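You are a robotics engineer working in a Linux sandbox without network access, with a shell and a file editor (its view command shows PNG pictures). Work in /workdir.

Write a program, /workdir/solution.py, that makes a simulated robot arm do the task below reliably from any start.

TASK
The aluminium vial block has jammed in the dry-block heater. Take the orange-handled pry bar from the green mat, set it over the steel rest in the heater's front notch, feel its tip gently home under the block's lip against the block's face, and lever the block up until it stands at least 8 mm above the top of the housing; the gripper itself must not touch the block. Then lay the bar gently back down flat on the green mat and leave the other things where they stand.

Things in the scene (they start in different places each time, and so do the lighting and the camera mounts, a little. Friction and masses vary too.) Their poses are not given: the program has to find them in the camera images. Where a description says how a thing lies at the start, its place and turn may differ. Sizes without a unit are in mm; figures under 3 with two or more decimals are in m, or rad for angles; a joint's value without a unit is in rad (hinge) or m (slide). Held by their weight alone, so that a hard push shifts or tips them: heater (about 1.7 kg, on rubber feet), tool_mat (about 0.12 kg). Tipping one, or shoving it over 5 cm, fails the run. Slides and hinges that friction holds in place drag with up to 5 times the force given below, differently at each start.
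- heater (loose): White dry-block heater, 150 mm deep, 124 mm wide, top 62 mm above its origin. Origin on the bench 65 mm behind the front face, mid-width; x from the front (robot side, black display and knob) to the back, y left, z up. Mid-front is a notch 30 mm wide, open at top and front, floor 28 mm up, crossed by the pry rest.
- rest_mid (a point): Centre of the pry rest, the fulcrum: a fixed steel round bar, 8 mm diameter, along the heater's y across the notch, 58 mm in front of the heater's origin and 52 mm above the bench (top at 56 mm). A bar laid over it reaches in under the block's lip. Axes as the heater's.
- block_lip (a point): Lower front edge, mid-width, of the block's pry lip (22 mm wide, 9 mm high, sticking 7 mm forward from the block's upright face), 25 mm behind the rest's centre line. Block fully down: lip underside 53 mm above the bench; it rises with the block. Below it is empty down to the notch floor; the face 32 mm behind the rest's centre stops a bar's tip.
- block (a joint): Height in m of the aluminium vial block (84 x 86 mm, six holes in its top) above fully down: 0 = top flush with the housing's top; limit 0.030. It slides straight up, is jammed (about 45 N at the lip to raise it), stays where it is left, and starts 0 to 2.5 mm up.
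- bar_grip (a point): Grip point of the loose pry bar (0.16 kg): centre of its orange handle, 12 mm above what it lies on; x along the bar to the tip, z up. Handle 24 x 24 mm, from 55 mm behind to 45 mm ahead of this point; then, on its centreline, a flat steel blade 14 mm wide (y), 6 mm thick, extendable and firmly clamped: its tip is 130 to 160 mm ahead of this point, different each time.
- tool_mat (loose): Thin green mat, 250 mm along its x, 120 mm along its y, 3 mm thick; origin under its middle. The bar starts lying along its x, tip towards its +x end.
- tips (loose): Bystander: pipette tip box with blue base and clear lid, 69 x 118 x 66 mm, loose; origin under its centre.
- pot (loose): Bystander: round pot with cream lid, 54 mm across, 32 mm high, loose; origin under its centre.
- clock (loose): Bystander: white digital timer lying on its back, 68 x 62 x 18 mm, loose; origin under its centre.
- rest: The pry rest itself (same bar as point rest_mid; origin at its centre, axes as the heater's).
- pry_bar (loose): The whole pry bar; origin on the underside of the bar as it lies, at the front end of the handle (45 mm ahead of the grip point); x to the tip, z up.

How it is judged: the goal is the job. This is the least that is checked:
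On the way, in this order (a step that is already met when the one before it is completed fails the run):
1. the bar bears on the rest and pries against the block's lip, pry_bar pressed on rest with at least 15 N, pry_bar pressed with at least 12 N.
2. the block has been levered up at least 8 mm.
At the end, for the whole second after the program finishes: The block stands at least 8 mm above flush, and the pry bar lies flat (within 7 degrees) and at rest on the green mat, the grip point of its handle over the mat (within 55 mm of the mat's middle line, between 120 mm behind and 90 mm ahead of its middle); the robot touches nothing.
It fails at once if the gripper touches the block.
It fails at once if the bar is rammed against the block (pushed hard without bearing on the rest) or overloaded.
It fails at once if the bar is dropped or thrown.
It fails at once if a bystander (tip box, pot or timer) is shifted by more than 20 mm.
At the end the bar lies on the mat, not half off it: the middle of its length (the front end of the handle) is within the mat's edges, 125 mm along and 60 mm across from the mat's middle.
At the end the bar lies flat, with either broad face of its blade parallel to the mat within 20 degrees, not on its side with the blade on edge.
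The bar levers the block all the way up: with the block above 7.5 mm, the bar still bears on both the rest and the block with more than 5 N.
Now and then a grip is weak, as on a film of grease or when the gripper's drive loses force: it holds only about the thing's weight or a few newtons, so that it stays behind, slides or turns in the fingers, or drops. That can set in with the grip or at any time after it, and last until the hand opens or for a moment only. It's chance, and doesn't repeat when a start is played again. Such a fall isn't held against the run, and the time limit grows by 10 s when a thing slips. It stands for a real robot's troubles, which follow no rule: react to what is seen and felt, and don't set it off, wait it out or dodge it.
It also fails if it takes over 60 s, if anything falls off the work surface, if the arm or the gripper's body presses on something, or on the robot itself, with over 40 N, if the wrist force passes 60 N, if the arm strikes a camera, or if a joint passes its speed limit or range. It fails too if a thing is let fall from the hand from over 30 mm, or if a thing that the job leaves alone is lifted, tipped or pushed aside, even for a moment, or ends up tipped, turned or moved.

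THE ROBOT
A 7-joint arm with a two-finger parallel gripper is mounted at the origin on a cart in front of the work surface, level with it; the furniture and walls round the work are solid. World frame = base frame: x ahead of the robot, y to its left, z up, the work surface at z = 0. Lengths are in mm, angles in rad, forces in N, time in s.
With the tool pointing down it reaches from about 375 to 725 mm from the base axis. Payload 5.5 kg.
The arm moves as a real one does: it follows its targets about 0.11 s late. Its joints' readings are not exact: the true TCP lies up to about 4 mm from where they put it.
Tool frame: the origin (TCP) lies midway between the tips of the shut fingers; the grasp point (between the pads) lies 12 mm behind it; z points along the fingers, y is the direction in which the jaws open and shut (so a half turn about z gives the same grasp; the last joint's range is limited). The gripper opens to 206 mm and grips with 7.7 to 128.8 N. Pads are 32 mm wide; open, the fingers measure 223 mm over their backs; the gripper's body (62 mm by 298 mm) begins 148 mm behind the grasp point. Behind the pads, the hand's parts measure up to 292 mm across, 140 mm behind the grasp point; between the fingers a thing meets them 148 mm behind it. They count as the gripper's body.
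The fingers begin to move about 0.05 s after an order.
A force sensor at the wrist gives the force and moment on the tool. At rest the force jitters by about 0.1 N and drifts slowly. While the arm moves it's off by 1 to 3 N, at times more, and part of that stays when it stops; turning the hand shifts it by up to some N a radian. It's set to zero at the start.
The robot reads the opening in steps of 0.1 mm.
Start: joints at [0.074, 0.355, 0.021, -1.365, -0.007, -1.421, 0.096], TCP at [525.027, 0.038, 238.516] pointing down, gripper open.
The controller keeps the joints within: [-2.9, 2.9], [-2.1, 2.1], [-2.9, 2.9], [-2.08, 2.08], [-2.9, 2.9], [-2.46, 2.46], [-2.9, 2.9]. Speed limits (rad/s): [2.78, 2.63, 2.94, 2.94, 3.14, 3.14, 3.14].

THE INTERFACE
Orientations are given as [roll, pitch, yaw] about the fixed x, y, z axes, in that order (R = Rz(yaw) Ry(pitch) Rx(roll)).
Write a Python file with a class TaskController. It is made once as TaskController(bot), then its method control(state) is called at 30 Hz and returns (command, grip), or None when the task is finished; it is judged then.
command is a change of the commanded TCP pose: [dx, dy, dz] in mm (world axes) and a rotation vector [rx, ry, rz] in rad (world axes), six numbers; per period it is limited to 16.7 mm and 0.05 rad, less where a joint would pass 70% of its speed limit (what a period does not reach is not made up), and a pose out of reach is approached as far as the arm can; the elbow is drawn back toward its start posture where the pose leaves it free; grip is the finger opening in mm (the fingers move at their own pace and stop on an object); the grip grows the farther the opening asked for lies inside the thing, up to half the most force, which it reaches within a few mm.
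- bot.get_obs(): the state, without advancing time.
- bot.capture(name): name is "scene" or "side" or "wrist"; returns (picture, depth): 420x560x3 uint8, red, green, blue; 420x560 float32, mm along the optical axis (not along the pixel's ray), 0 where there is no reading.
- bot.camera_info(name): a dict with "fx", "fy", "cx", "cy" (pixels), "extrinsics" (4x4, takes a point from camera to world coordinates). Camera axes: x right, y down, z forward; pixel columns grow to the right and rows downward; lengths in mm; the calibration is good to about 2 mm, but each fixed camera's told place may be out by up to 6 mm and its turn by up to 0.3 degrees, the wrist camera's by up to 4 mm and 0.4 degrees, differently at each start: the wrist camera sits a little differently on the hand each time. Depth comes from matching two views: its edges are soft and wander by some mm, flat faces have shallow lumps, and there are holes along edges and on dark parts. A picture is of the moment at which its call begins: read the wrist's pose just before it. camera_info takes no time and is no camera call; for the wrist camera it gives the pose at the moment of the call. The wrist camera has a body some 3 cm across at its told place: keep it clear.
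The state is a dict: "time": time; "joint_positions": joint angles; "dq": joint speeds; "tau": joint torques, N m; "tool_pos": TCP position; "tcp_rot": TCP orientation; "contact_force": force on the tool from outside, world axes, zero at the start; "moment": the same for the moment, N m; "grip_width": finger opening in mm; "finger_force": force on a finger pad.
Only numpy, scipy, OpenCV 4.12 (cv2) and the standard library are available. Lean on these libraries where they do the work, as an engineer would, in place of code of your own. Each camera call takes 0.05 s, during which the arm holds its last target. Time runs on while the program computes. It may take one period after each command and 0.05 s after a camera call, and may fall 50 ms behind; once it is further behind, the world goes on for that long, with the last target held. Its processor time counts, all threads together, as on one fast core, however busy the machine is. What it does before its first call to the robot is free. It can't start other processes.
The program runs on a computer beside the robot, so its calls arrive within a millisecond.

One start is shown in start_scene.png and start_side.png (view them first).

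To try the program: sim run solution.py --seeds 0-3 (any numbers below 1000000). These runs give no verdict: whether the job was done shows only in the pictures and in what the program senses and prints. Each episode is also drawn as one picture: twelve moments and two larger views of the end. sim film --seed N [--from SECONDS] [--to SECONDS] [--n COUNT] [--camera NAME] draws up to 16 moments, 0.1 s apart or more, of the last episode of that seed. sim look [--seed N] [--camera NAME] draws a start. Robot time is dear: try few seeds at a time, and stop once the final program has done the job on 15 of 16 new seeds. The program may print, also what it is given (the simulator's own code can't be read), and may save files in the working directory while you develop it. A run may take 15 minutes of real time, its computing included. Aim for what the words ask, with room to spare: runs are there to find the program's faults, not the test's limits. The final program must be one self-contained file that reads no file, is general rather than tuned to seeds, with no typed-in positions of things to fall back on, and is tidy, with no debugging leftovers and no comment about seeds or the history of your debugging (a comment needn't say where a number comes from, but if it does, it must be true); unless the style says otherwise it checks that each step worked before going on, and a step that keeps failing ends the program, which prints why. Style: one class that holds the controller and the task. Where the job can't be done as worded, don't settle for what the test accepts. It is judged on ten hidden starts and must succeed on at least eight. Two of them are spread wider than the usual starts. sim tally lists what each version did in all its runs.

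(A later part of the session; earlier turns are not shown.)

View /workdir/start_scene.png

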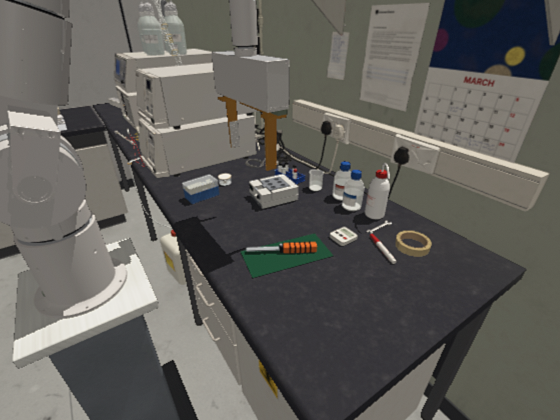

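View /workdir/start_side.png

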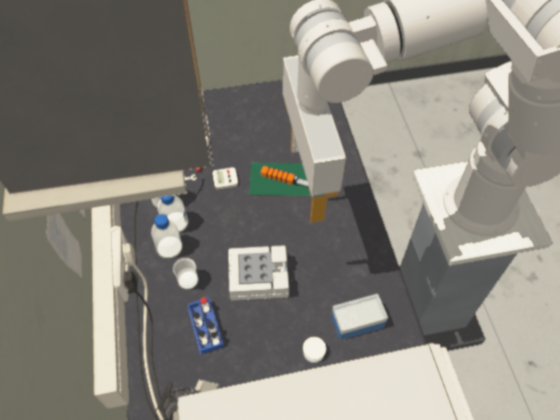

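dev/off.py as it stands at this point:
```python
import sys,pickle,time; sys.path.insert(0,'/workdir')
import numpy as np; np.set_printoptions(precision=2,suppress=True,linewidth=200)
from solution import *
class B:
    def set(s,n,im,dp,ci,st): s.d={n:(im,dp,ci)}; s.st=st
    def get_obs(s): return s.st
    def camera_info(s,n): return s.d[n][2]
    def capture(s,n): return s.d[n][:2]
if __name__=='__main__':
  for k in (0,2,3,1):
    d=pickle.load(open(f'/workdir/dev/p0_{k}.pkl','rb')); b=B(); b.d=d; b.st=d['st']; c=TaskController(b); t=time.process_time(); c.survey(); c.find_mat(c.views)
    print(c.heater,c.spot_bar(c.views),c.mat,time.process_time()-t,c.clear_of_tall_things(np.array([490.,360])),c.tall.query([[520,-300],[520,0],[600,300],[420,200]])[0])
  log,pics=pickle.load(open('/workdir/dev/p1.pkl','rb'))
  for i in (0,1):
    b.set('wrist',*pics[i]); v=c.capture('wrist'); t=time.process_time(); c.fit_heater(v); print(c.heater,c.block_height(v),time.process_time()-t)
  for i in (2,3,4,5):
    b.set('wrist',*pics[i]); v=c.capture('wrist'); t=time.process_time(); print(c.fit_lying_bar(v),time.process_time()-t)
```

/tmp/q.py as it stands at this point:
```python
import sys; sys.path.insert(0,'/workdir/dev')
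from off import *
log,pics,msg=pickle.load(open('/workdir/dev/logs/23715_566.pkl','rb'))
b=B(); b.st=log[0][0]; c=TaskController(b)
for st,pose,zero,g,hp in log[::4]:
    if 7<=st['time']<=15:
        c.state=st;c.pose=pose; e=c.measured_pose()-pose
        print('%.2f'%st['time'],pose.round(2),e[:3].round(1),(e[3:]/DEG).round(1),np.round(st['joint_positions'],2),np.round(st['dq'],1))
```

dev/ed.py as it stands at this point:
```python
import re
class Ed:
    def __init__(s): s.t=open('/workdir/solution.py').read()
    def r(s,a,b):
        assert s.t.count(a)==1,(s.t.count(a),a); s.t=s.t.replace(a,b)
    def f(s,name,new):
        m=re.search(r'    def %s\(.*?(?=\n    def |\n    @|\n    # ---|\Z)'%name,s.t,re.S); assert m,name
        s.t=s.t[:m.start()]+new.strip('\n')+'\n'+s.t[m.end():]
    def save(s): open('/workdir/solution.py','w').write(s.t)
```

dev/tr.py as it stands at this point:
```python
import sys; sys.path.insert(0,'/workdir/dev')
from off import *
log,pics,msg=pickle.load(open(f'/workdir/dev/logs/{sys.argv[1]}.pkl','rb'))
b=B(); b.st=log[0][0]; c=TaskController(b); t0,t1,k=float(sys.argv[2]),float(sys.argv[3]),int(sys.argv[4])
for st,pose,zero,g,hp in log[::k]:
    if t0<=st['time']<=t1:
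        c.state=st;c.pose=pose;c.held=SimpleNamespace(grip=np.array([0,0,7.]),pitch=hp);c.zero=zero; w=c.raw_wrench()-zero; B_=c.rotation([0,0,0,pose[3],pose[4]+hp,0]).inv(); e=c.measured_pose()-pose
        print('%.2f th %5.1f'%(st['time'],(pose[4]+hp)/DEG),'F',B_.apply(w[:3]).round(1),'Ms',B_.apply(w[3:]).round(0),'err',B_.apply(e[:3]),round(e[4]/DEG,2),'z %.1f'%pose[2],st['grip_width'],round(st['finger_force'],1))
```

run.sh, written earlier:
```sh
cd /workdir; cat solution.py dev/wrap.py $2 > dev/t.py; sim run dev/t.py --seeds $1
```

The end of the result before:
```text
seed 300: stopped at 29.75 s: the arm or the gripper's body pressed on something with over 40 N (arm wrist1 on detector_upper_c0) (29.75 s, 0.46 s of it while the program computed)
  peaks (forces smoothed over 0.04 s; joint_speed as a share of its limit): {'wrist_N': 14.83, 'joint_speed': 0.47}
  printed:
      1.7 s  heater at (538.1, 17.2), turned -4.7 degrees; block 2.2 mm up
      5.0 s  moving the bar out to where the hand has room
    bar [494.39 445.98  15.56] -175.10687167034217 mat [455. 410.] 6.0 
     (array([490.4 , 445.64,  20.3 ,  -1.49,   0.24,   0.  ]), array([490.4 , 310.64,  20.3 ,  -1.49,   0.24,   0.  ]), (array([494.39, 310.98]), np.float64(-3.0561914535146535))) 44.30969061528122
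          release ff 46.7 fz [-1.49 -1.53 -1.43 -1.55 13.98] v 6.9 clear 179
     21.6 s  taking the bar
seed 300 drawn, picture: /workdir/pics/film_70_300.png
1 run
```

```bash
cd /workdir && sim film --seed 300 --from 5 --to 29.7 --n 16
```

View /workdir/pics/film_70_300.png

```text
picture: /workdir/pics/part_8_300.png
```

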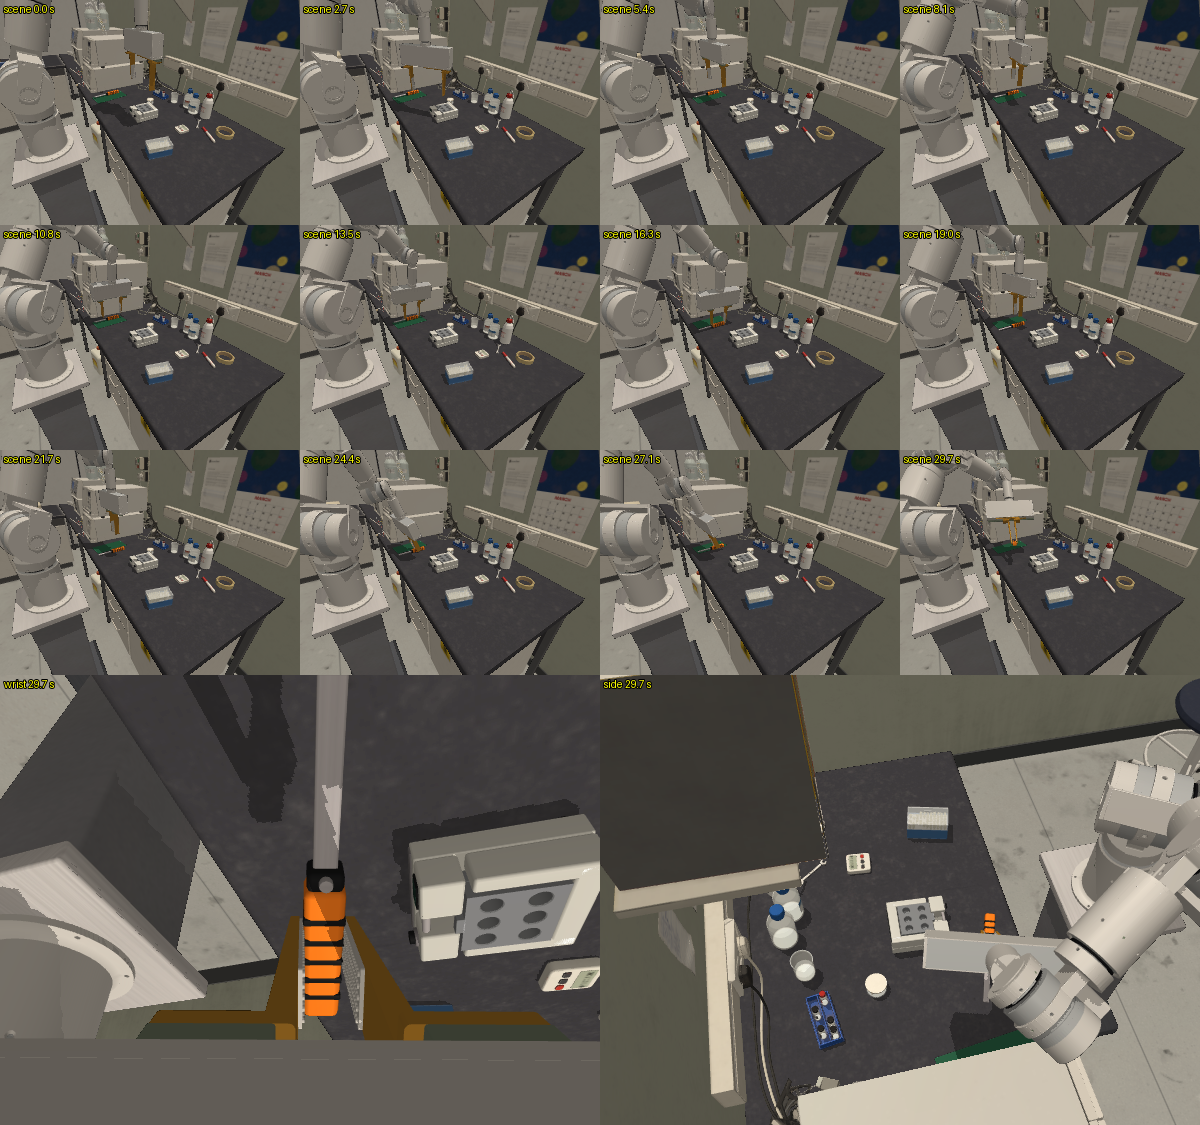

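```bash
cd /workdir && cat > /tmp/q.py <<'E'
import sys; sys.path.insert(0,'/workdir/dev')
from off import *
log,pics,msg=pickle.load(open('/workdir/dev/logs/23891_840.pkl','rb'))
b=B(); b.st=log[0][0]; c=TaskController(b); V=[]
for p in pics[:3]:
    b.set(*p); V.append(c.capture(p[0]))
v=V[2]; print('cam',c.rotation(v.hand).inv().apply(v.eye-v.hand[:3])); print(V[0].eye,V[1].eye)
P=np.vstack([v.points[np.hypot(*v.local[:,:2].T)>230] for v in V[:2]])
im=np.zeros((3,176,326,),np.uint8)
for k,(a,bb) in enumerate([(140,330),(330,450),(450,620)]):
    cnt,xs,ys=c.occupancy(P[(P[:,2]>a)&(P[:,2]<bb)],8); im[k]=cv2.resize(((cnt>=12)*255).astype(np.uint8),(326,176),interpolation=0)
cv2.imwrite('/tmp/t.png',cv2.resize(np.vstack([np.pad(i,2,constant_values=128) for i in im]),None,fx=2,fy=2,interpolation=0))
w=P[(P[:,1]>480)&(P[:,1]<520)&(P[:,0]>400)&(P[:,0]<700)]; print(np.percentile(w[:,2],[50,90,99,100]))
E
python3 /tmp/q.py
```

View /tmp/t.png

```text
cam [ 84.1   11.74 258.1 ]
[  90.64 -789.8   587.86] [ 744.68  794.14 1392.78]
[271.36 415.97 420.21 423.61]
```

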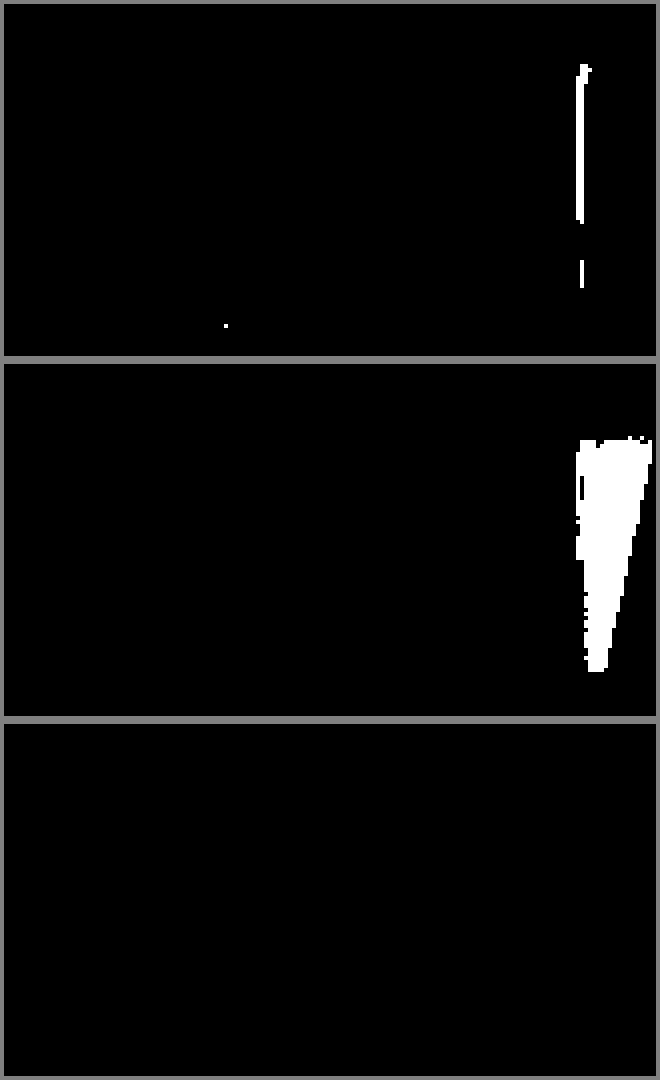

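```bash
cd /workdir && cat > /tmp/e.py <<'E'
import sys; sys.path.insert(0,'dev')
from ed import Ed
e=Ed()
e.r("""BODY_OUTLINE = np.array([[x, y, z] for x in (-31, 31) for y in (-149, -75, 75, 149)
                         for z in (160, 260)], float)
""","""# Rows [x, y, z, radius]: the corners of the gripper's body, the camera, the arm's wrist
BODY_OUTLINE = np.array([*product((-31, 31), (-149, -75, 75, 149), (160, 260), [0]),
                         (84, 12, 258, 25), (0, 0, WRIST_TO_TCP, 130)])
""")
e.r("from itertools import product","from itertools import chain, product")
e.f('body_clearance','''    def body_clearance(self, pose):
        """Distance from the body's outline to the nearest tall thing; negative inside it."""
        corners = (pose[:3] + self.rotation(pose).apply(BODY_OUTLINE[:, :3]))[:, :2]
        distance, index = self.tall.query(corners)
        nearest = self.tall.data[index]
        beyond = np.sum((corners - nearest) * (pose[:2] - nearest), axis=1) < 0
        return (np.where(beyond, -distance, distance) - BODY_OUTLINE[:, 3]).min()

    def body_passes(self, start, goal):
        """True if the body stays clear of tall things on the straight move between two poses."""
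        return min(map(self.body_clearance, np.linspace(start, goal, 12))) > BODY_CLEARANCE - 4
''')
e.r("""                and min(map(self.body_clearance, path)) > BODY_CLEARANCE - 4)""","""                and self.body_passes(self.pose, goal))""")
e.f('plan_moving_out','''    def plan_moving_out(self, bar):
        """Hand poses on the handle's ends where it lies and where it is to go, and that place."""
        def on_ends(xy, yaw, turn, pitch):
            height = bar.grip[2] + 3 + 7 * abs(np.tan(pitch))
            return np.r_[xy + 4 * self.heading(yaw)[:2], height, yaw + turn, pitch, 0]

        def within_range(pose):
            return abs(self.unwound(pose)[3] - pose[3]) < 1

        start = np.r_[bar.grip[:2], self.pose[3] + self.wrap(bar.yaw - self.pose[3])]
        for pitch, sense, turn in product(np.arange(14, 35, 4) * DEG, (1, -1), (-90 * DEG, 90 * DEG)):
            grasp = on_ends(start[:2], start[2], turn, sense * pitch)
            if not within_range(grasp) or self.body_clearance(grasp) < BODY_CLEARANCE:
                continue
            for xy, yaw in self.free_places(start[:2], start[2]):
                goal = on_ends(xy, yaw, turn, sense * pitch)
                way = np.linspace(start, np.r_[xy, yaw], 12)
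                room = self.room_for_bar(way[:, :2], way[:, 2])
                if room.min() > min(room[0], 0) - 5 and within_range(goal) and self.body_passes(grasp, goal):
                    return grasp, goal, (xy, yaw)
            break
        raise RuntimeError("there is no room for the hand at the bar")
''')
e.r("""        for pose in (up, over):
            pose[2] += max(CARRY_CLEARANCE - self.lowest_point(pose), 0)
""","""        stops = []
        if not self.body_passes(up, over):
            # Turn with the hand upright, so that the arm's wrist does not swing out.
            up[4] = 0
            stops.append(np.r_[(up + over)[:3] / 2, over[3], 0, 0])
        for pose in (up, *stops, over):
            pose[2] += max(CARRY_CLEARANCE - self.lowest_point(pose), 0)
""")
e.r("enumerate(self.go_to(over))","enumerate(chain(*map(self.move, stops), self.go_to(over)))")
e.save()
E
python3 /tmp/e.py; bash dev/run.sh 300 dev/x.py
```

```text
seed 300: ran (52.31 s, 0.61 s of it while the program computed)
  peaks (forces smoothed over 0.04 s; joint_speed as a share of its limit): {'wrist_N': 16.91, 'joint_speed': 0.53}
  printed:
      1.7 s  heater at (538.1, 17.2), turned -4.7 degrees; block 2.2 mm up
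      5.0 s  moving the bar out to where the hand has room
    bar [494.39 445.98  15.56] -175.10687167034217 mat [455. 410.] 6.0 
     (array([490.4 , 445.64,  20.83,   1.66,  -0.31,   0.  ]), array([490.4 , 310.64,  20.83,   1.66,  -0.31,   0.  ]), (array([494.39, 310.98]), np.float64(3.2269938536649327))) 24.347751566113345
          release ff 41.7 fz [-1.59 -1.58 -1.49 -1.7  14.76] v 7.8 clear 160
     17.1 s  taking the bar
     33.5 s  tip home, +2.5 mm from where it was expected
     39.3 s  levered with up to 1.39 N m
     42.8 s  heater at (537.3, 16.3), turned -4.3 degrees; block 11.8 mm up
          release ff 12.9 fz [-1.72 -1.73 -1.8   0.45  6.81] v 4.6 clear 14
     50.8 s  done: block 11.8 mm up, bar flat on the mat
    log 24138_974
seed 300 drawn, picture: /workdir/pics/film_71_300.png
1 run
```

```bash
cd /workdir && python3 dev/tr.py 24138_974 5 17.2 4 | awk '{print}' | cut -c1-140; bash dev/run.sh 15,36,50,55 dev/x.py
```

```text
5.01 th   0.0 F [ 0.1 -0.5  0.2] Ms [ 40. -28.  -9.] err [-1.55  0.89  1.32] 0.15 z 145.0 199.983 0.0
5.38 th  -0.0 F [-0.1 -0.6  0.2] Ms [-11. -22.  11.] err [-0.42 -0.11  0.5 ] -0.0 z 145.0 194.419 0.0
5.52 th  -0.4 F [ 0.1 -0.3 -0.2] Ms [ -8. -57.  32.] err [0.25 0.08 0.33] 0.19 z 145.0 163.92399999999998 0.0
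5.65 th  -1.5 F [0.8 0.  0. ] Ms [ 41. -54.  21.] err [0.23 0.97 0.59] 0.76 z 145.0 146.269 0.0
5.78 th  -3.3 F [ 0.8 -1.1  0. ] Ms [  4. -89.  19.] err [ 0.58 -0.02  0.7 ] 1.25 z 145.0 145.09199999999998 0.0
5.92 th  -5.2 F [-1.4 -0.6  0.4] Ms [-22. -67.   1.] err [ 0.22 -1.38  0.65] 1.44 z 145.0 144.985 0.0
6.05 th  -7.2 F [-0.6  0.2 -0.4] Ms [-26. -69.  -1.] err [ 1.46 -2.95  0.19] 1.46 z 145.0 144.985 0.0
6.18 th  -9.2 F [ 0.  -2.5  0.1] Ms [ -96. -108.   10.] err [ 3.91 -3.25 -0.47] 1.42 z 145.0 144.985 0.0
6.32 th -11.2 F [ 1.  -0.3  0.7] Ms [  75. -136.   -8.] err [ 4.56 -0.17 -0.63] 1.3 z 145.0 144.985 0.0
6.45 th -13.2 F [ 0.4 -0.2 -1.8] Ms [ -47. -117.   -2.] err [ 3.76 -1.09 -2.5 ] 1.3 z 145.0 144.985 0.0
6.58 th -15.2 F [ 0.9 -0.2  0.8] Ms [   2. -128.  -12.] err [ 3.26  0.44 -3.21] 1.33 z 145.0 144.985 0.0
6.72 th -16.9 F [0.7 0.3 0.2] Ms [   7. -189.  -20.] err [ 2.35  1.36 -2.86] 1.16 z 145.0 144.985 0.0
6.85 th -17.8 F [-0.1  0.5 -0.5] Ms [  19. -108.  -24.] err [-1.23  1.88 -1.74] 0.73 z 145.0 144.985 0.0
6.98 th -18.0 F [-0.5  0.4 -0.2] Ms [  59. -109.  -14.] err [-2.44  1.96 -1.09] 0.3 z 145.0 144.985 0.0
7.12 th -18.0 F [ 0.1 -0.1 -0.1] Ms [ -20. -169.   -5.] err [-1.03 -0.23 -0.2 ] 0.07 z 144.9 144.985 0.0
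7.25 th -18.0 F [-0.5 -0.   0.6] Ms [ -13. -150.    6.] err [-2.47 -1.3   3.4 ] -0.0 z 142.5 144.985 0.0
7.38 th -18.0 F [-1.5 -0.5  1.5] Ms [  1. -66.  13.] err [-7.17 -1.56 13.56] -0.23 z 132.9 144.985 0.0
7.52 th -18.0 F [-1.  -0.1  2.1] Ms [ -35. -100.    3.] err [-11.92  -1.76  23.39] -0.36 z 115.3 144.985 0.0
7.65 th -18.0 F [ 1.2 -0.6  0.4] Ms [ -55. -191.    1.] err [-14.68   1.35  23.67] -0.23 z 94.2 144.985 0.0
7.78 th -18.0 F [ 0.2  0.4 -1.3] Ms [  44. -172.    7.] err [-15.59   5.92  20.04] -0.06 z 73.6 144.985 0.0
7.92 th -18.0 F [-0.1 -0.7 -0.8] Ms [  -2. -264.    7.] err [-11.21   6.01  13.96] -0.04 z 57.7 144.985 0.0
8.05 th -18.0 F [ 1.   1.4 -1.8] Ms [  -8. -300.    5.] err [-4.21  4.23  4.96] -0.03 z 50.3 144.985 0.0
8.18 th -18.0 F [ 0.9  0.1 -1.2] Ms [ -23. -264.   -2.] err [-0.17  1.59  0.1 ] -0.05 z 48.8 144.985 0.0
8.32 th -18.0 F [-0.2 -0.1 -0. ] Ms [  -5. -155.   -3.] err [ 0.13  0.55 -0.06] -0.02 z 48.8 144.985 0.0
8.45 th -18.0 F [-0.1  0.6  0.6] Ms [  43. -164.    3.] err [2.67 0.03 3.86] -0.08 z 44.4 144.985 0.0
8.58 th -18.0 F [ 0.9 -0.5  1.3] Ms [ -90. -309.    9.] err [ 7.37 -3.68 10.93] -0.31 z 34.2 144.985 0.0
8.72 th -18.0 F [-0.  -0.8 -0.4] Ms [ -12. -157.    1.] err [ 3.18 -2.01  6.36] -0.09 z 27.6 144.985 0.0
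8.85 th -18.0 F [ 0.2  0.3 -1.2] Ms [  42. -120.    4.] err [-0.95  0.48  1.65] 0.13 z 24.1 144.985 0.0
8.98 th -18.0 F [ 0.1 -0.1  0.2] Ms [ -20. -186.    6.] err [-0.55 -0.82  1.4 ] 0.06 z 22.3 144.985 0.0
9.12 th -18.0 F [ 0.2 -0.2  0.2] Ms [ -13. -197.    2.] err [ 0.27 -1.46  1.97] -0.02 z 21.0 144.985 0.0
9.25 th -18.0 F [0.1 0.1 0.4] Ms [   0. -186.   -1.] err [ 0.34 -0.89  1.5 ] -0.04 z 20.0 144.985 0.0
9.38 th -18.0 F [-0.2 -0.3  0.3] Ms [   6. -178.    8.] err [ 0.19 -0.38  0.91] -0.05 z 19.3 144.985 0.0
9.52 th -18.0 F [ 0.2 -0.   1.3] Ms [ 147. -235.  -18.] err [ 0.42 -0.37  0.9 ] -0.08 z 18.6 144.985 0.6
9.65 th -18.0 F [0.3 0.4 1.8] Ms [ 292. -259.  -23.] err [ 0.65 -0.25  0.95] -0.1 z 18.0 144.985 0.8
9.78 th -18.0 F [0.7 0.6 1.6] Ms [ 355. -273.  -28.] err [ 0.78 -0.06  0.83] -0.12 z 17.3 144.985 0.8
9.92 th -18.0 F [0.4 0.7 1.8] Ms [ 398. -283.  -36.] err [0.88 0.07 0.75] -0.14 z 16.6 144.985 0.8
10.05 th -18.0 F [0.2 0.8 1.9] Ms [ 410. -284.  -30.] err [1.05 0.11 0.72] -0.16 z 16.0 144.985 0.8
10.18 th -18.0 F [0.3 0.9 2.1] Ms [ 430. -302.  -37.] err [ 0.82 -0.03  0.76] -0.13 z 15.3 144.985 0.9
10.32 th -18.0 F [2.7 1.6 6.8] Ms [1101. -849. -174.] err [-0.96 -0.08 -4.39] -0.11 z 20.3 144.985 3.3
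10.45 th -18.0 F [ 2.4 -1.2  4.1] Ms [  27. -867. -161.] err [-1.99  0.09 -5.54] -0.02 z 21.7 144.985 2.1
10.58 th -18.0 F [ 0.1 -0.7  0.5] Ms [-124. -259.  -24.] err [-2.24  1.55 -2.53] 0.11 z 20.0 144.985 0.5
10.72 th -18.0 F [ 0.4 -0.2  1.3] Ms [  32. -249.  -18.] err [-1.82  1.44 -1.62] 0.07 z 20.0 144.985 0.6
10.85 th -18.0 F [0.2 1.7 1.4] Ms [ 598. -297.  -44.] err [-1.08  1.03 -1.13] 0.01 z 20.0 144.02200000000002 0.9
10.98 th -18.0 F [ 0.2 -0.3  0.1] Ms [ -12. -194.    6.] err [-0.29 -0.03 -0.12] -0.03 z 20.0 133.857 0.0
11.12 th -18.0 F [-0.1 -0.4 -0. ] Ms [ -47. -181.   -3.] err [-0.09 -0.48  0.33] -0.05 z 20.0 124.54799999999999 0.1
11.25 th -18.0 F [ 0.2 -0.3 -0. ] Ms [ -60. -206.    3.] err [-0.01 -0.55  0.4 ] -0.05 z 20.0 115.23899999999999 0.1
11.38 th -18.0 F [ 0.1 -0.3 -0. ] Ms [-112. -209.    1.] err [ 0.12 -0.58  0.43] -0.06 z 20.0 105.92999999999999 0.3
11.52 th -18.0 F [-0.6 -0.1 -1.5] Ms [ -9. -29.  22.] err [ 0.21 -0.6   0.48] -0.07 z 20.0 98.975 64.4
11.65 th -18.0 F [-0.6 -0.1 -1.7] Ms [-21. -25.  15.] err [ 0.24 -0.61  0.35] -0.07 z 20.1 99.29599999999999 41.7
11.78 th -18.0 F [-0.3 -1.  -2.4] Ms [-167.  -36.   20.] err [-1.39 -0.72 -4.47] -0.07 z 25.8 99.29599999999999 41.4
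11.92 th -18.0 F [-1.2  0.4 -2.3] Ms [43. 63. 13.] err [-2.66  1.05 -5.68] 0.02 z 33.3 99.29599999999999 41.3
12.05 th -18.0 F [ 0.3 -0.9 -0.4] Ms [-111.  -99.   16.] err [ 1.33 -1.85  1.36] -0.17 z 34.0 99.29599999999999 41.4
12.18 th -18.0 F [-0.9  0.5 -2.1] Ms [ 21. -19.  20.] err [ 4.92 -2.64  1.2 ] -0.19 z 34.0 99.29599999999999 41.3
12.32 th -18.0 F [ 1.8 -1.3 -2.2] Ms [-124. -253.    5.] err [12.32 -3.67 -2.18] -0.06 z 34.0 99.29599999999999 41.4
12.45 th -18.0 F [ 1.7  0.8 -2.4] Ms [  46. -139.    6.] err [19.02  0.24 -6.24] 0.06 z 34.0 99.29599999999999 41.3
12.58 th -18.0 F [ 2.1  1.  -2.2] Ms [ -9. -89.  12.] err [22.52  2.25 -7.64] 0.01 z 34.0 99.29599999999999 41.4
12.72 th -18.0 F [-0.9  0.9 -0.2] Ms [-53.  18.   7.] err [21.    1.77 -6.7 ] 0.02 z 34.0 99.29599999999999 41.4
12.85 th -18.0 F [-2.7  1.5 -1.3] Ms [-22. 124.  20.] err [14.85  1.29 -4.51] 0.02 z 34.0 99.29599999999999 41.4
12.98 th -18.0 F [-1.5  1.4 -2. ] Ms [-19. 197.   5.] err [ 5.58  0.58 -1.39] 0.0 z 34.0 99.29599999999999 41.4
13.12 th -18.0 F [-1.6 -0.1 -1.5] Ms [-60. 134.   9.] err [ 0.16 -0.51  0.54] -0.04 z 34.0 99.29599999999999 41.4
13.25 th -18.0 F [-0.3 -0.1 -1.8] Ms [-49. -14.  15.] err [-0.13 -0.68  0.74] -0.08 z 34.0 99.29599999999999 41.4
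13.38 th -18.0 F [-0.4  0.1 -1.6] Ms [-45.   3.  24.] err [ 0.32 -0.82  3.44] -0.08 z 31.3 99.29599999999999 41.4
13.52 th -18.0 F [-0.  -0.3 -0.8] Ms [-131.  -77.    6.] err [ 2.23 -2.91  8.18] -0.16 z 25.1 99.29599999999999 41.4
13.65 th -18.0 F [-0.6 -0.1 -1.7] Ms [-35.   7.  15.] err [ 1.   -1.63  4.9 ] -0.1 z 21.7 99.29599999999999 41.3
13.78 th -18.0 F [-0.6 -0.4 -2.5] Ms [-14.  20.  18.] err [-0.05  0.24  1.6 ] -0.04 z 19.9 99.29599999999999 41.4
13.92 th -18.0 F [-0.1 -0.1 -1.7] Ms [-57.  -7.  10.] err [ 0.37 -0.22  0.99] -0.06 z 19.0 99.29599999999999 41.4
14.05 th -18.0 F [-0.  -0.3 -1.6] Ms [-42. -42.  17.] err [ 0.92 -0.67  1.2 ] -0.09 z 18.2 99.29599999999999 41.4
14.18 th -18.0 F [-0.7  0.  -1.4] Ms [-46.  -5.  14.] err [ 0.5  -0.61  1.22] -0.07 z 17.4 99.29599999999999 41.4
14.32 th -18.0 F [ 1.7  2.8 15. ] Ms [ 617. -651.   29.] err [ 0.2  -0.38  1.09] -0.05 z 16.6 99.29599999999999 41.7
14.45 th -18.0 F [-0.1  0.5 -0.4] Ms [  66. -150.   -1.] err [-0.2  -0.28  0.03] -0.06 z 17.6 108.07 0.0
14.58 th -18.0 F [-0.  -0.1  0. ] Ms [   9. -172.   -1.] err [-0.19 -0.23 -0.04] -0.04 z 17.6 111.066 0.0
14.72 th -18.0 F [ 0.3 -0.1  0.1] Ms [  -3. -183.   -4.] err [-1.76 -0.23 -4.35] -0.02 z 22.2 111.28 0.0
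14.85 th -18.0 F [-1.6  0.3 -2.4] Ms [ 91. -86.   1.] err [ -5.29   3.69 -13.87] 0.02 z 35.1 111.28 0.0
14.98 th -18.0 F [-1.4  1.7 -0.5] Ms [  25. -203.    1.] err [ -3.1    2.55 -11.67] -0.15 z 47.9 111.28 0.0
15.12 th -18.0 F [-0.2 -0.4  2. ] Ms [ -64. -260.   16.] err [ 0.96 -2.39 -1.06] -0.21 z 52.5 111.28 0.0
15.25 th -18.0 F [-0.   0.3 -0.4] Ms [  16. -169.    4.] err [ 1.77 -2.51  2.05] -0.22 z 52.7 105.71600000000001 0.0
15.38 th -17.6 F [ 0.4  0.2 -0.7] Ms [   1. -202.   -9.] err [-0.52 -0.71  0.61] -0.37 z 54.6 75.22099999999999 0.0
15.52 th -16.5 F [-1.5  0.8 -0.1] Ms [ 54. -46. -10.] err [-4.95  1.22 -1.88] -0.67 z 60.4 50.611 0.0
15.65 th -14.6 F [-0.6  0.1 -2.5] Ms [   5. -168.    1.] err [-4.5   0.75 -4.73] -1.19 z 69.8 48.15 0.0
15.78 th -12.6 F [ 1.4 -1.2  0.2] Ms [ -59. -100.    4.] err [-5.62 -1.25 -4.81] -1.38 z 80.3 48.043 0.0
15.92 th -10.5 F [1.6 1.2 0.7] Ms [ -66. -103.   -3.] err [-6.24 -1.9  -4.61] -1.39 z 90.9 48.043 0.0
16.05 th  -8.5 F [-0.2 -0.7  0.3] Ms [-56. -98.  -1.] err [-5.88 -0.95 -5.42] -1.39 z 101.4 48.043 0.0
16.18 th  -6.4 F [-0.2 -0.1 -0.5] Ms [-38. -81.  -5.] err [-4.88  0.82 -9.09] -1.57 z 112.0 48.043 0.0
16.32 th  -4.4 F [-0.2 -1.6  0.3] Ms [ -9. -96.  -4.] err [-4.55  0.65 -9.62] -1.63 z 122.5 48.043 0.0
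16.45 th  -2.4 F [0.6 0.  2.1] Ms [-102.    8.    1.] err [-5.84 -0.73 -7.44] -1.43 z 132.8 48.043 0.0
16.58 th  -0.9 F [0.6 1.1 0.2] Ms [  29. -130.    8.] err [-1.74  2.38 -5.52] -1.38 z 140.6 48.043 0.0
16.72 th  -0.1 F [ 0.4 -0.   0.8] Ms [ 72. -65.   7.] err [-0.12  2.73 -2.09] -0.83 z 144.3 48.043 0.0
16.85 th  -0.0 F [ 0.8 -1.3  0.1] Ms [ -56. -121.   11.] err [ 0.74 -0.06  0.42] -0.4 z 145.0 48.043 0.0
16.98 th  -0.0 F [-0.4 -0.2 -0. ] Ms [35. 16. -2.] err [-1.17  1.29  0.79] -0.05 z 145.0 48.043 0.0
17.12 th  -0.0 F [-0.1  0.2  0.1] Ms [ 31. -31.   2.] err [-0.32  2.53  0.68] -0.05 z 145.0 48.043 0.0
seed 15: ran (49.68 s, 0.63 s of it while the program computed)
  peaks (forces smoothed over 0.04 s; joint_speed as a share of its limit): {'wrist_N': 17.0, 'joint_speed': 0.4}
  printed:
      1.7 s  heater at (560.1, -18.6), turned -13.5 degrees; block 2.1 mm up
      3.5 s  moving the bar out to where the hand has room
    bar [464.59 358.22  16.54] -20.518588458592486 mat [510. 350.] -10.0 
     (array([468.34, 356.82,  21.28,  -1.93,   0.24,   0.  ]), array([467.63, 355.62,  21.28,  -2.28,   0.24,   0.  ]), (array([464.59, 358.22]), np.float64(-0.707182776863013))) 98.45463364579615
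          release ff 44.9 fz [-1.5  -1.6  -1.54 -1.45  3.63] v 7.3 clear 52
     16.4 s  taking the bar
     30.6 s  tip home, +3.8 mm from where it was expected
     36.5 s  levered with up to 1.46 N m
     40.1 s  heater at (559.2, -18.8), turned -13.4 degrees; block 11.7 mm up
          release ff 12.9 fz [ 2.13  2.19  2.45  2.65 15.97] v 3.8 clear 21
     48.2 s  done: block 11.7 mm up, bar flat on the mat
    log 24190_20
seed 36: ran (46.08 s, 0.64 s of it while the program computed)
  peaks (forces smoothed over 0.04 s; joint_speed as a share of its limit): {'wrist_N': 16.65, 'joint_speed': 0.34}
  printed:
      1.7 s  heater at (609.7, -80.2), turned -25.4 degrees; block 0.3 mm up
      3.7 s  moving the bar out to where the hand has room
    bar [531.57 380.27  10.24] -7.937310800669135 mat [555. 385.] 14.0 
     (array([535.53, 379.72,  14.98,  -1.71,   0.24,   0.  ]), array([535.53, 274.72,  14.98,  -1.71,   0.24,   0.  ]), (array([531.57, 275.27]), np.float64(-0.13853220722578352))) 104.6673026843001
          release ff 45.1 fz [-1.76 -2.17 -1.9   1.42 16.88] v 6.1 clear 209
     15.2 s  taking the bar
     27.6 s  tip home, -1.4 mm from where it was expected
     33.8 s  levered with up to 1.43 N m
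     37.5 s  heater at (610.2, -81.4), turned -25.0 degrees; block 11.4 mm up
          release ff 12.9 fz [-1.67 -1.86 -1.91  1.71 10.28] v 5.3 clear 15
     44.6 s  done: block 11.4 mm up, bar flat on the mat
    log 24179_22
seed 50: ran (60.33 s, 0.59 s of it while the program computed)
  peaks (forces smoothed over 0.04 s; joint_speed as a share of its limit): {'wrist_N': 16.76, 'joint_speed': 0.42}
  printed:
      1.7 s  heater at (544.0, 33.2), turned 33.6 degrees; block 1.2 mm up
      5.3 s  moving the bar out to where the hand has room
    bar [496.74 384.06  11.99] 159.21837310603738 mat [455. 385.] 2.0 
     (array([493.  , 385.48,  16.73,   1.21,  -0.24,   0.  ]), array([493.  , 280.48,  16.73,   1.21,  -0.24,   0.  ]), (array([496.74, 279.06]), np.float64(2.778884840369143))) 61.426202752850884
          release ff 0.0 fz [ 0.12 -0.25 -0.28 -0.33 -0.05] v 6.1 clear 167
     18.2 s  moving the bar out to where the hand has room
    bar [485.96 390.92  12.02] 162.8754807121773 mat [455. 385.] 2.0 
     (array([482.14, 392.1 ,  16.77,   1.27,  -0.24,   0.  ]), array([482.14, 287.1 ,  16.77,   1.27,  -0.24,   0.  ]), (array([485.96, 285.92]), np.float64(2.842713409196013))) 55.155892782497034
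          release ff 44.1 fz [-1.38 -1.46 -1.39 -1.43 10.29] v 7.4 clear 161
     29.6 s  taking the bar
     43.1 s  tip home, -1.2 mm from where it was expected
     49.2 s  levered with up to 1.37 N m
     52.8 s  heater at (544.6, 32.4), turned 33.6 degrees; block 11.7 mm up
          release ff 12.5 fz [-0.    2.25  2.65  3.52  8.35] v 4.6 clear 16
    log 24192_25
seed 55: ran (59.82 s, 0.78 s of it while the program computed)
  peaks (forces smoothed over 0.04 s; joint_speed as a share of its limit): {'wrist_N': 20.43, 'joint_speed': 0.35}
  printed:
      1.7 s  heater at (674.7, -71.1), turned -29.1 degrees; block 1.7 mm up
      3.8 s  moving the bar out to where the hand has room
    bar [494.83 372.62  16.02] 7.723872083003771 mat [545. 385.] 2.0 
     (array([498.79, 373.15,  20.77,  -1.44,   0.24,   0.  ]), array([498.79, 298.15,  20.77,  -1.44,   0.24,   0.  ]), (array([494.83, 297.62]), np.float64(0.13480699885128844))) 103.27813705191497
          release ff 0.0 fz [-0.16 -0.13 -0.03  0.15  0.23] v 6.0 clear 177
     17.5 s  moving the bar out to where the hand has room
    bar [503.27 376.22  16.06] 7.8251507818499615 mat [545. 385.] 2.0 
     (array([507.24, 376.77,  20.81,  -1.43,   0.24,   0.  ]), array([522.24, 301.77,  20.81,  -1.43,   0.24,   0.  ]), (array([518.27, 301.22]), np.float64(0.13657464560829036))) 99.63773300028362
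          release ff 45.4 fz [-1.61 -1.84 -1.76 -1.87 13.07] v 6.6 clear 174
     29.7 s  taking the bar
     41.1 s  tip home, +2.1 mm from where it was expected
     47.2 s  levered with up to 1.55 N m
     50.7 s  heater at (675.7, -72.1), turned -29.0 degrees; block 11.8 mm up
          release ff 16.3 fz [-1.7  -1.79 -0.97  1.54  3.67] v 6.5 clear 21
     58.3 s  done: block 11.8 mm up, bar flat on the mat
    log 24183_24
seed 15 drawn, picture: /workdir/pics/film_75_15.png
seed 36 drawn, picture: /workdir/pics/film_75_36.png
seed 50 drawn, picture: /workdir/pics/film_75_50.png
seed 55 drawn, picture: /workdir/pics/film_75_55.png
4 run
```

```bash
cd /workdir && python3 dev/tr.py 24192_25 9.3 13 2 | cut -c1-140; echo; python3 dev/tr.py 24183_24 8 11.5 2 | cut -c1-140;
```

```text
9.30 th -14.0 F [-0.3 -0.9  0.3] Ms [ -61. -134.   37.] err [ 1.16 -0.46  1.7 ] -0.11 z 16.9 144.985 0.0
9.37 th -14.0 F [-0.4 -0.4  1.3] Ms [ 195. -174.   23.] err [ 1.06 -0.48  1.76] -0.11 z 16.2 144.985 0.5
9.43 th -14.0 F [-0.6  0.3  1.1] Ms [ 213. -177.   27.] err [ 0.82 -0.34  1.36] -0.1 z 15.9 144.985 0.5
9.50 th -14.0 F [-0.4  0.2  0.7] Ms [ 199. -173.   12.] err [ 0.61 -0.18  1.02] -0.09 z 15.5 144.985 0.4
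9.57 th -14.0 F [-0.5 -0.2  0.9] Ms [ 215. -173.   23.] err [ 0.51 -0.06  0.85] -0.08 z 15.2 144.985 0.5
9.63 th -14.0 F [-0.2 -0.1  1.1] Ms [ 197. -161.   27.] err [ 0.53 -0.04  0.81] -0.09 z 14.9 144.985 0.5
9.70 th -14.0 F [-0.1 -0.   1. ] Ms [ 194. -159.   29.] err [ 0.63 -0.03  0.83] -0.1 z 14.5 144.985 0.5
9.77 th -14.0 F [-0.1 -0.1  1.1] Ms [ 189. -169.   25.] err [ 0.69 -0.01  0.85] -0.11 z 14.2 144.985 0.5
9.83 th -14.0 F [ 0.  -0.3  3.7] Ms [ 390. -174.   19.] err [0.74 0.05 0.85] -0.11 z 13.9 144.985 1.8
9.90 th -14.0 F [-0.1 -0.1  7.3] Ms [ 668. -211.    4.] err [-0.47  0.05 -4.13] -0.12 z 18.7 144.985 3.6
9.97 th -14.0 F [-0.1 -0.3  7.3] Ms [ 658. -171.   17.] err [-0.63  0.07 -4.83] -0.12 z 19.4 144.985 3.6
10.03 th -14.0 F [ 1.5 -1.9  3.4] Ms [ -81. -566.  -70.] err [-1.1   0.29 -5.32] -0.08 z 20.2 144.985 1.7
10.10 th -14.0 F [-0.3 -1.2 -0.2] Ms [-120. -247.   12.] err [-2.2   0.79 -5.48] 0.04 z 20.9 144.985 0.3
10.17 th -14.0 F [-1.  -0.2  0.6] Ms [-44. -97.  28.] err [-2.59  1.22 -2.52] 0.16 z 18.7 144.985 0.3
10.23 th -14.0 F [-0.6 -0.3  0.6] Ms [  36. -141.   37.] err [-2.35  1.01 -2.09] 0.14 z 18.7 144.985 0.4
10.30 th -14.0 F [-0.4 -0.4  0.3] Ms [   4. -146.   27.] err [-2.1   0.98 -1.91] 0.12 z 18.7 144.985 0.4
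10.37 th -14.0 F [-0.7 -0.4  0.6] Ms [ 153. -139.   22.] err [-1.59  0.78 -1.53] 0.08 z 18.7 144.985 0.4
10.43 th -14.0 F [ 0.  -0.8  0.3] Ms [ 119. -196.    7.] err [-0.79  0.37 -0.96] 0.01 z 18.7 140.598 0.4
10.50 th -14.0 F [-0.2  0.5  0.9] Ms [ 258. -174.   20.] err [-0.08 -0.09 -0.4 ] -0.05 z 18.7 136.42499999999998 0.5
10.57 th -14.0 F [-0.5 -1.7 -0.1] Ms [-218. -153.   47.] err [ 0.34 -0.48  0.  ] -0.09 z 18.7 131.61 0.1
10.63 th -14.0 F [-0.7 -0.9  0. ] Ms [ -68. -136.   36.] err [ 0.31 -0.63  0.21] -0.08 z 18.7 126.90199999999999 0.0
10.70 th -14.0 F [-0.3 -0.4 -0.1] Ms [ -62. -130.   38.] err [ 0.17 -0.53  0.29] -0.07 z 18.7 122.194 0.0
10.77 th -14.0 F [-0.5 -0.5 -0. ] Ms [ -58. -137.   43.] err [ 0.22 -0.54  0.33] -0.07 z 18.7 117.593 0.0
10.83 th -14.0 F [-0.4 -0.6  0. ] Ms [ -67. -143.   32.] err [ 0.28 -0.53  0.34] -0.07 z 18.7 112.885 0.0
10.90 th -14.0 F [-0.3 -0.8 -0.3] Ms [ -70. -151.   31.] err [ 0.36 -0.53  0.36] -0.07 z 18.7 108.17699999999999 0.0
10.97 th -14.0 F [-0.2 -0.8 -0. ] Ms [ -61. -159.   32.] err [ 0.42 -0.55  0.4 ] -0.08 z 18.7 103.57600000000001 0.0
11.03 th -14.0 F [-0.5 -0.8 -0.7] Ms [-74. -99.  36.] err [ 0.49 -0.55  0.43] -0.08 z 18.7 99.29599999999999 61.8
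11.10 th -14.0 F [-1.  -0.6 -1.5] Ms [-79. -23.  49.] err [ 0.54 -0.53  0.43] -0.08 z 18.7 99.08200000000001 64.4
11.17 th -14.0 F [-1.  -0.6 -1.6] Ms [-89. -29.  49.] err [ 0.59 -0.52  0.43] -0.08 z 18.7 99.29599999999999 45.1
11.23 th -14.0 F [-0.8 -0.7 -1.4] Ms [-113.  -43.   43.] err [ 0.48 -0.55 -0.19] -0.08 z 19.4 99.51 29.0
11.30 th -14.0 F [-0.3 -0.7 -1.4] Ms [-128. -116.   44.] err [-0.4  -0.42 -2.83] -0.06 z 22.4 99.72399999999999 17.7
11.37 th -14.0 F [-1.4 -1.2 -2.7] Ms [-75. -45.  37.] err [-2.32  0.33 -6.04] 0.05 z 26.9 99.72399999999999 17.1
11.43 th -14.0 F [-1.7 -1.  -1.3] Ms [ 28. -56.  26.] err [-3.38  1.04 -6.85] 0.14 z 30.9 99.403 17.1
11.50 th -14.0 F [-0.6 -1.1 -0.4] Ms [ -11. -102.   47.] err [-1.89  0.66 -3.96] 0.05 z 32.6 98.65400000000001 0.0
11.57 th -14.0 F [ 0.5 -1.3  0.2] Ms [ -70. -201.   35.] err [ 1.   -0.49  0.01] -0.16 z 32.7 98.333 0.0
11.63 th -14.0 F [ 0.6 -1.1  0.9] Ms [-106. -244.   28.] err [ 3.19 -1.2   1.88] -0.31 z 32.7 98.333 0.0
11.70 th -14.0 F [-0.5 -0.6 -0.1] Ms [ -50. -139.   31.] err [ 4.81 -0.59  1.63] -0.31 z 32.7 98.333 0.0
11.77 th -14.0 F [ 1.  -0.4  0.1] Ms [ -15. -263.   28.] err [8.25 0.57 0.74] -0.31 z 32.7 98.333 0.0
11.83 th -14.0 F [ 0.5 -0.6 -0.2] Ms [  -1. -342.   39.] err [11.91  2.07 -0.73] -0.21 z 32.7 98.333 0.0
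11.90 th -14.0 F [ 1.4 -1.  -0.8] Ms [ -76. -308.   25.] err [13.93  3.96 -2.28] 0.02 z 32.7 98.333 0.0
11.97 th -14.0 F [ 0.1 -1.1 -1.3] Ms [  44. -211.   29.] err [14.66  6.54 -3.55] 0.2 z 32.7 98.333 0.0
12.03 th -14.0 F [-0.7  0.5 -1.4] Ms [   2. -205.   24.] err [15.04  7.84 -4.17] 0.23 z 32.7 98.333 0.0
12.10 th -14.0 F [-0.5 -1.8 -0.8] Ms [ -25. -138.   32.] err [14.49  8.06 -4.13] 0.27 z 32.7 98.333 0.0
12.17 th -14.0 F [-1.6 -2.   0.1] Ms [ -48. -128.   32.] err [13.96  7.81 -3.81] 0.27 z 32.7 98.333 0.0
12.23 th -14.0 F [ 0.7  0.3 -0.4] Ms [ -65. -122.   25.] err [13.09  7.2  -3.36] 0.25 z 32.7 98.333 0.0
12.30 th -14.0 F [-0.3 -0.4  0.6] Ms [-74. -94.  41.] err [11.02  6.21 -2.69] 0.23 z 32.7 98.333 0.0
12.37 th -14.0 F [-1.5 -0.5  0.2] Ms [-82. -47.  26.] err [ 7.57  4.84 -1.8 ] 0.23 z 32.7 98.333 0.0
12.43 th -14.0 F [-2.2 -1.3  1. ] Ms [-90.  22.  24.] err [ 3.67  3.17 -0.8 ] 0.21 z 32.7 98.333 0.0
12.50 th -14.0 F [-1.2 -1.   0. ] Ms [-112.    5.   19.] err [0.93 1.45 0.  ] 0.13 z 32.7 98.333 0.0
12.57 th -14.0 F [-1.1 -0.8 -0.1] Ms [-104.  -43.   36.] err [-0.21  0.34  0.42] 0.05 z 32.7 98.333 0.0
12.63 th -14.0 F [ 0.4 -0.  -0.8] Ms [   8. -220.   36.] err [0.04 0.13 0.43] -0.02 z 32.7 98.333 0.0
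12.70 th -14.0 F [-0.3 -0.4 -0.1] Ms [ -45. -149.   30.] err [ 0.08 -0.07  0.48] -0.05 z 32.7 98.333 0.0
12.77 th -14.0 F [-0.1 -0.5 -0.1] Ms [ -39. -149.   40.] err [-0.09 -0.5   1.04] -0.05 z 32.3 98.333 0.0
12.83 th -14.0 F [-0.6 -0.3 -0.2] Ms [ -24. -103.   31.] err [ 0.37 -1.13  3.31] -0.08 z 30.1 98.333 0.0
12.90 th -14.0 F [-0.6 -0.   1. ] Ms [ -48. -144.   35.] err [ 2.27 -2.4   6.69] -0.23 z 26.6 98.333 0.0
12.97 th -14.0 F [ 0.6 -0.7  0.9] Ms [-103. -232.   37.] err [ 3.84 -3.64  8.05] -0.39 z 23.8 98.333 0.0

8.00 th  14.0 F [ 0.  -0.6 -0.1] Ms [ 3. 70. 19.] err [-0.22  0.42  1.  ] -0.05 z 19.4 144.985 0.0
8.07 th  14.0 F [-0.  -0.9 -0.1] Ms [-1. 67. 22.] err [-0.15  0.37  0.89] -0.06 z 19.1 144.985 0.0
8.13 th  14.0 F [ 0.  -0.4  0. ] Ms [10. 71. 14.] err [-0.16  0.42  0.89] -0.06 z 18.7 144.985 0.0
8.20 th  14.0 F [ 0.  -0.4 -0.1] Ms [13. 68. 13.] err [-0.19  0.48  0.93] -0.05 z 18.4 144.985 0.0
8.27 th  14.0 F [ 0.1 -0.3  0. ] Ms [11. 70.  8.] err [-0.19  0.51  0.96] -0.05 z 18.1 144.985 0.0
8.33 th  14.0 F [ 0.3 -0.6  0.1] Ms [ 9. 75. 21.] err [-0.2   0.5   0.98] -0.05 z 17.7 144.985 0.0
8.40 th  14.0 F [-0.  -0.6  0.3] Ms [ 7. 73. 19.] err [-0.21  0.48  1.01] -0.05 z 17.4 144.985 0.0
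8.47 th  14.0 F [-0.  -0.6  0.2] Ms [ 7. 73. 24.] err [-0.21  0.48  1.05] -0.05 z 17.1 144.985 0.0
8.53 th  14.0 F [-0.4 -0.3  0.5] Ms [ 21. 103.  26.] err [-0.24  0.51  1.09] -0.05 z 16.7 144.985 0.2
8.60 th  14.0 F [-0.6 -0.1  1.1] Ms [178. 141.  37.] err [-0.23  0.55  1.01] -0.05 z 16.4 144.985 0.6
8.67 th  14.0 F [-0.5  0.2  1.2] Ms [287. 145.  39.] err [-0.18  0.64  0.93] -0.05 z 16.1 144.985 0.6
8.73 th  14.0 F [-0.5  0.5  1.4] Ms [404. 146.  40.] err [-0.17  0.72  0.9 ] -0.05 z 15.7 144.985 0.7
8.80 th  14.0 F [-0.4  0.2  1.2] Ms [359. 129.  39.] err [-0.14  0.7   0.9 ] -0.06 z 15.4 144.985 0.7
8.87 th  14.0 F [-0.2  0.2  1.4] Ms [364. 134.  38.] err [-0.13  0.62  0.91] -0.06 z 15.1 144.985 0.7
8.93 th  14.0 F [-0.2  0.3  1.5] Ms [353. 136.  31.] err [-0.13  0.55  0.92] -0.06 z 14.7 144.985 0.7
9.00 th  14.0 F [-0.1  0.4  1.5] Ms [358. 128.  40.] err [-0.12  0.48  0.89] -0.06 z 14.4 144.985 0.7
9.07 th  14.0 F [-0.1  0.3  1.3] Ms [358. 137.  37.] err [-0.13  0.45  0.9 ] -0.06 z 14.1 144.985 0.7
9.13 th  14.0 F [-0.3  0.4  1.6] Ms [350. 132.  37.] err [-0.14  0.43  0.89] -0.06 z 13.7 144.985 0.7
9.20 th  14.0 F [-0.3  0.3  1.6] Ms [386. 146.  41.] err [-0.16  0.43  0.89] -0.06 z 13.4 144.985 0.9
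9.27 th  14.0 F [-0.6 -0.3  4.8] Ms [426. 215.  62.] err [-0.16  0.53  0.94] -0.06 z 13.1 144.985 2.3
9.33 th  14.0 F [-1.4 -0.8  6.5] Ms [382. 445. 114.] err [ 1.18  0.58 -4.33] -0.06 z 18.4 144.985 3.2
9.40 th  14.0 F [-2.7 -1.4  6.5] Ms [266. 802. 209.] err [ 1.47  0.64 -5.03] -0.09 z 19.1 144.985 3.3
9.47 th  14.0 F [-1.5  1.3  4.3] Ms [788. 513. 140.] err [ 1.76  0.28 -5.44] -0.12 z 19.8 144.985 2.2
9.53 th  14.0 F [-0.5  0.4  1.4] Ms [420. 172.  55.] err [ 2.22 -0.49 -5.62] -0.17 z 20.5 144.985 0.8
9.60 th  14.0 F [0.3 0.1 1.7] Ms [295.  99.  34.] err [ 2.58 -1.61 -5.33] -0.21 z 21.2 144.985 0.6
9.67 th  14.0 F [-0.  -0.6  1. ] Ms [ 78. 144.  35.] err [ 2.54 -2.07 -4.59] -0.21 z 21.9 144.985 0.5
9.73 th  14.0 F [ 0.2 -1.3  0.5] Ms [-65.  52.  13.] err [ 0.99 -2.04  0.87] -0.18 z 18.0 144.985 0.0
9.80 th  14.0 F [ 0.  -0.2  0.1] Ms [43. 74. 15.] err [ 0.42 -1.53  1.57] -0.14 z 18.0 144.985 0.0
9.87 th  14.0 F [ 0.2 -0.5  0.1] Ms [-12.  69.  20.] err [ 0.16 -1.57  1.49] -0.11 z 18.0 144.985 0.0
9.93 th  14.0 F [ 0.3 -0.1  0.1] Ms [ 0. 83. 18.] err [-0.05 -1.14  1.44] -0.09 z 18.0 144.985 0.0
10.00 th  14.0 F [ 0.  -0.4 -0.2] Ms [ 9. 69. 22.] err [-0.26 -0.27  1.41] -0.06 z 18.0 144.02200000000002 0.0
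10.07 th  14.0 F [ 0.3 -0.6  0.1] Ms [24. 78. 20.] err [-0.38  0.3   1.39] -0.04 z 18.0 138.458 0.0
10.13 th  14.0 F [ 0.6 -0.4  0.3] Ms [19. 75. 28.] err [-0.48  0.69  1.36] -0.03 z 18.0 133.857 0.0
10.20 th  14.0 F [ 0.2 -0.7  0.1] Ms [ 9. 68. 23.] err [-0.56  1.    1.32] -0.03 z 18.0 129.256 0.0
10.27 th  14.0 F [ 0.5 -1.  -0.1] Ms [-71.  53.  22.] err [-0.66  1.15  1.29] -0.02 z 18.0 124.54799999999999 0.1
10.33 th  14.0 F [ 0.2 -0.8 -0.1] Ms [-62.  73.  22.] err [-0.75  1.36  1.25] -0.01 z 18.0 119.84 0.1
10.40 th  14.0 F [ 0.5 -1.  -0.1] Ms [-71.  65.  15.] err [-0.82  1.56  1.22] -0.01 z 18.0 115.23899999999999 0.1
10.47 th  14.0 F [ 0.3 -0.7  0.1] Ms [-32.  70.  24.] err [-0.82  1.64  1.15] -0.01 z 18.0 110.531 0.1
10.53 th  14.0 F [ 0.4 -0.6  0.4] Ms [-50.  69.  25.] err [-0.62  1.35  0.94] -0.02 z 18.0 105.82300000000001 0.1
10.60 th  14.0 F [ 0.3 -1.   0.4] Ms [-88.  46.  20.] err [-0.35  0.89  0.67] -0.04 z 18.0 101.222 0.1
10.67 th  14.0 F [-2.2 -2.6 15. ] Ms [-604.  764.   46.] err [-0.26  0.72  0.54] -0.04 z 18.0 99.08200000000001 64.4
10.73 th  14.0 F [-2.2 -4.4 17.3] Ms [-1206.   769.    73.] err [-0.25  0.74  0.52] -0.04 z 18.0 99.29599999999999 49.3
10.80 th  14.0 F [-2.5 -5.2 19.5] Ms [-1375.   827.    62.] err [-0.24  0.78  0.38] -0.04 z 18.1 99.403 46.5
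10.87 th  14.0 F [ 0.  -0.3 -0.4] Ms [162. 109.  32.] err [ 0.33  0.77 -1.42] -0.05 z 19.8 99.831 11.3
10.93 th  14.0 F [ 0.3 -0.8 -1.3] Ms [-68.  64.  18.] err [ 1.37  0.78 -5.31] -0.07 z 23.9 99.938 8.5
11.00 th  14.0 F [-0.3  1.8 -0.9] Ms [275.  90.  14.] err [ 2.39  0.8  -8.57] -0.09 z 28.4 99.831 8.3
11.07 th  14.0 F [ 0.3 -0.8 -0.7] Ms [-23.  -9.  17.] err [ 3.34 -1.51 -8.3 ] -0.18 z 31.4 99.61699999999999 8.3
11.13 th  14.0 F [-0.9 -1.1  1.2] Ms [-103.   27.   13.] err [ 2.6  -2.17 -4.48] -0.19 z 32.0 98.761 0.0
11.20 th  14.0 F [-0.3 -0.1  0.9] Ms [ 30. 104.  23.] err [ 0.66 -0.24 -0.75] -0.09 z 32.0 98.44 0.0
11.27 th  14.0 F [-0.5 -0.4  0.6] Ms [ 79. 143.  20.] err [-1.65  1.56  0.76] -0.01 z 32.0 98.333 0.0
11.33 th  14.0 F [-0.4 -1.2 -0.3] Ms [-27. 122.  18.] err [-4.65  2.23  0.22] 0.01 z 32.0 98.333 0.0
11.40 th  14.0 F [-2.  -0.8 -0.2] Ms [ 51. 218.  24.] err [-9.    3.74 -0.73] 0.01 z 32.0 98.333 0.0
11.47 th  14.0 F [-1.5  0.6 -0.3] Ms [102. 256.  20.] err [-12.99   4.75  -1.71] -0.04 z 32.0 98.333 0.0
```

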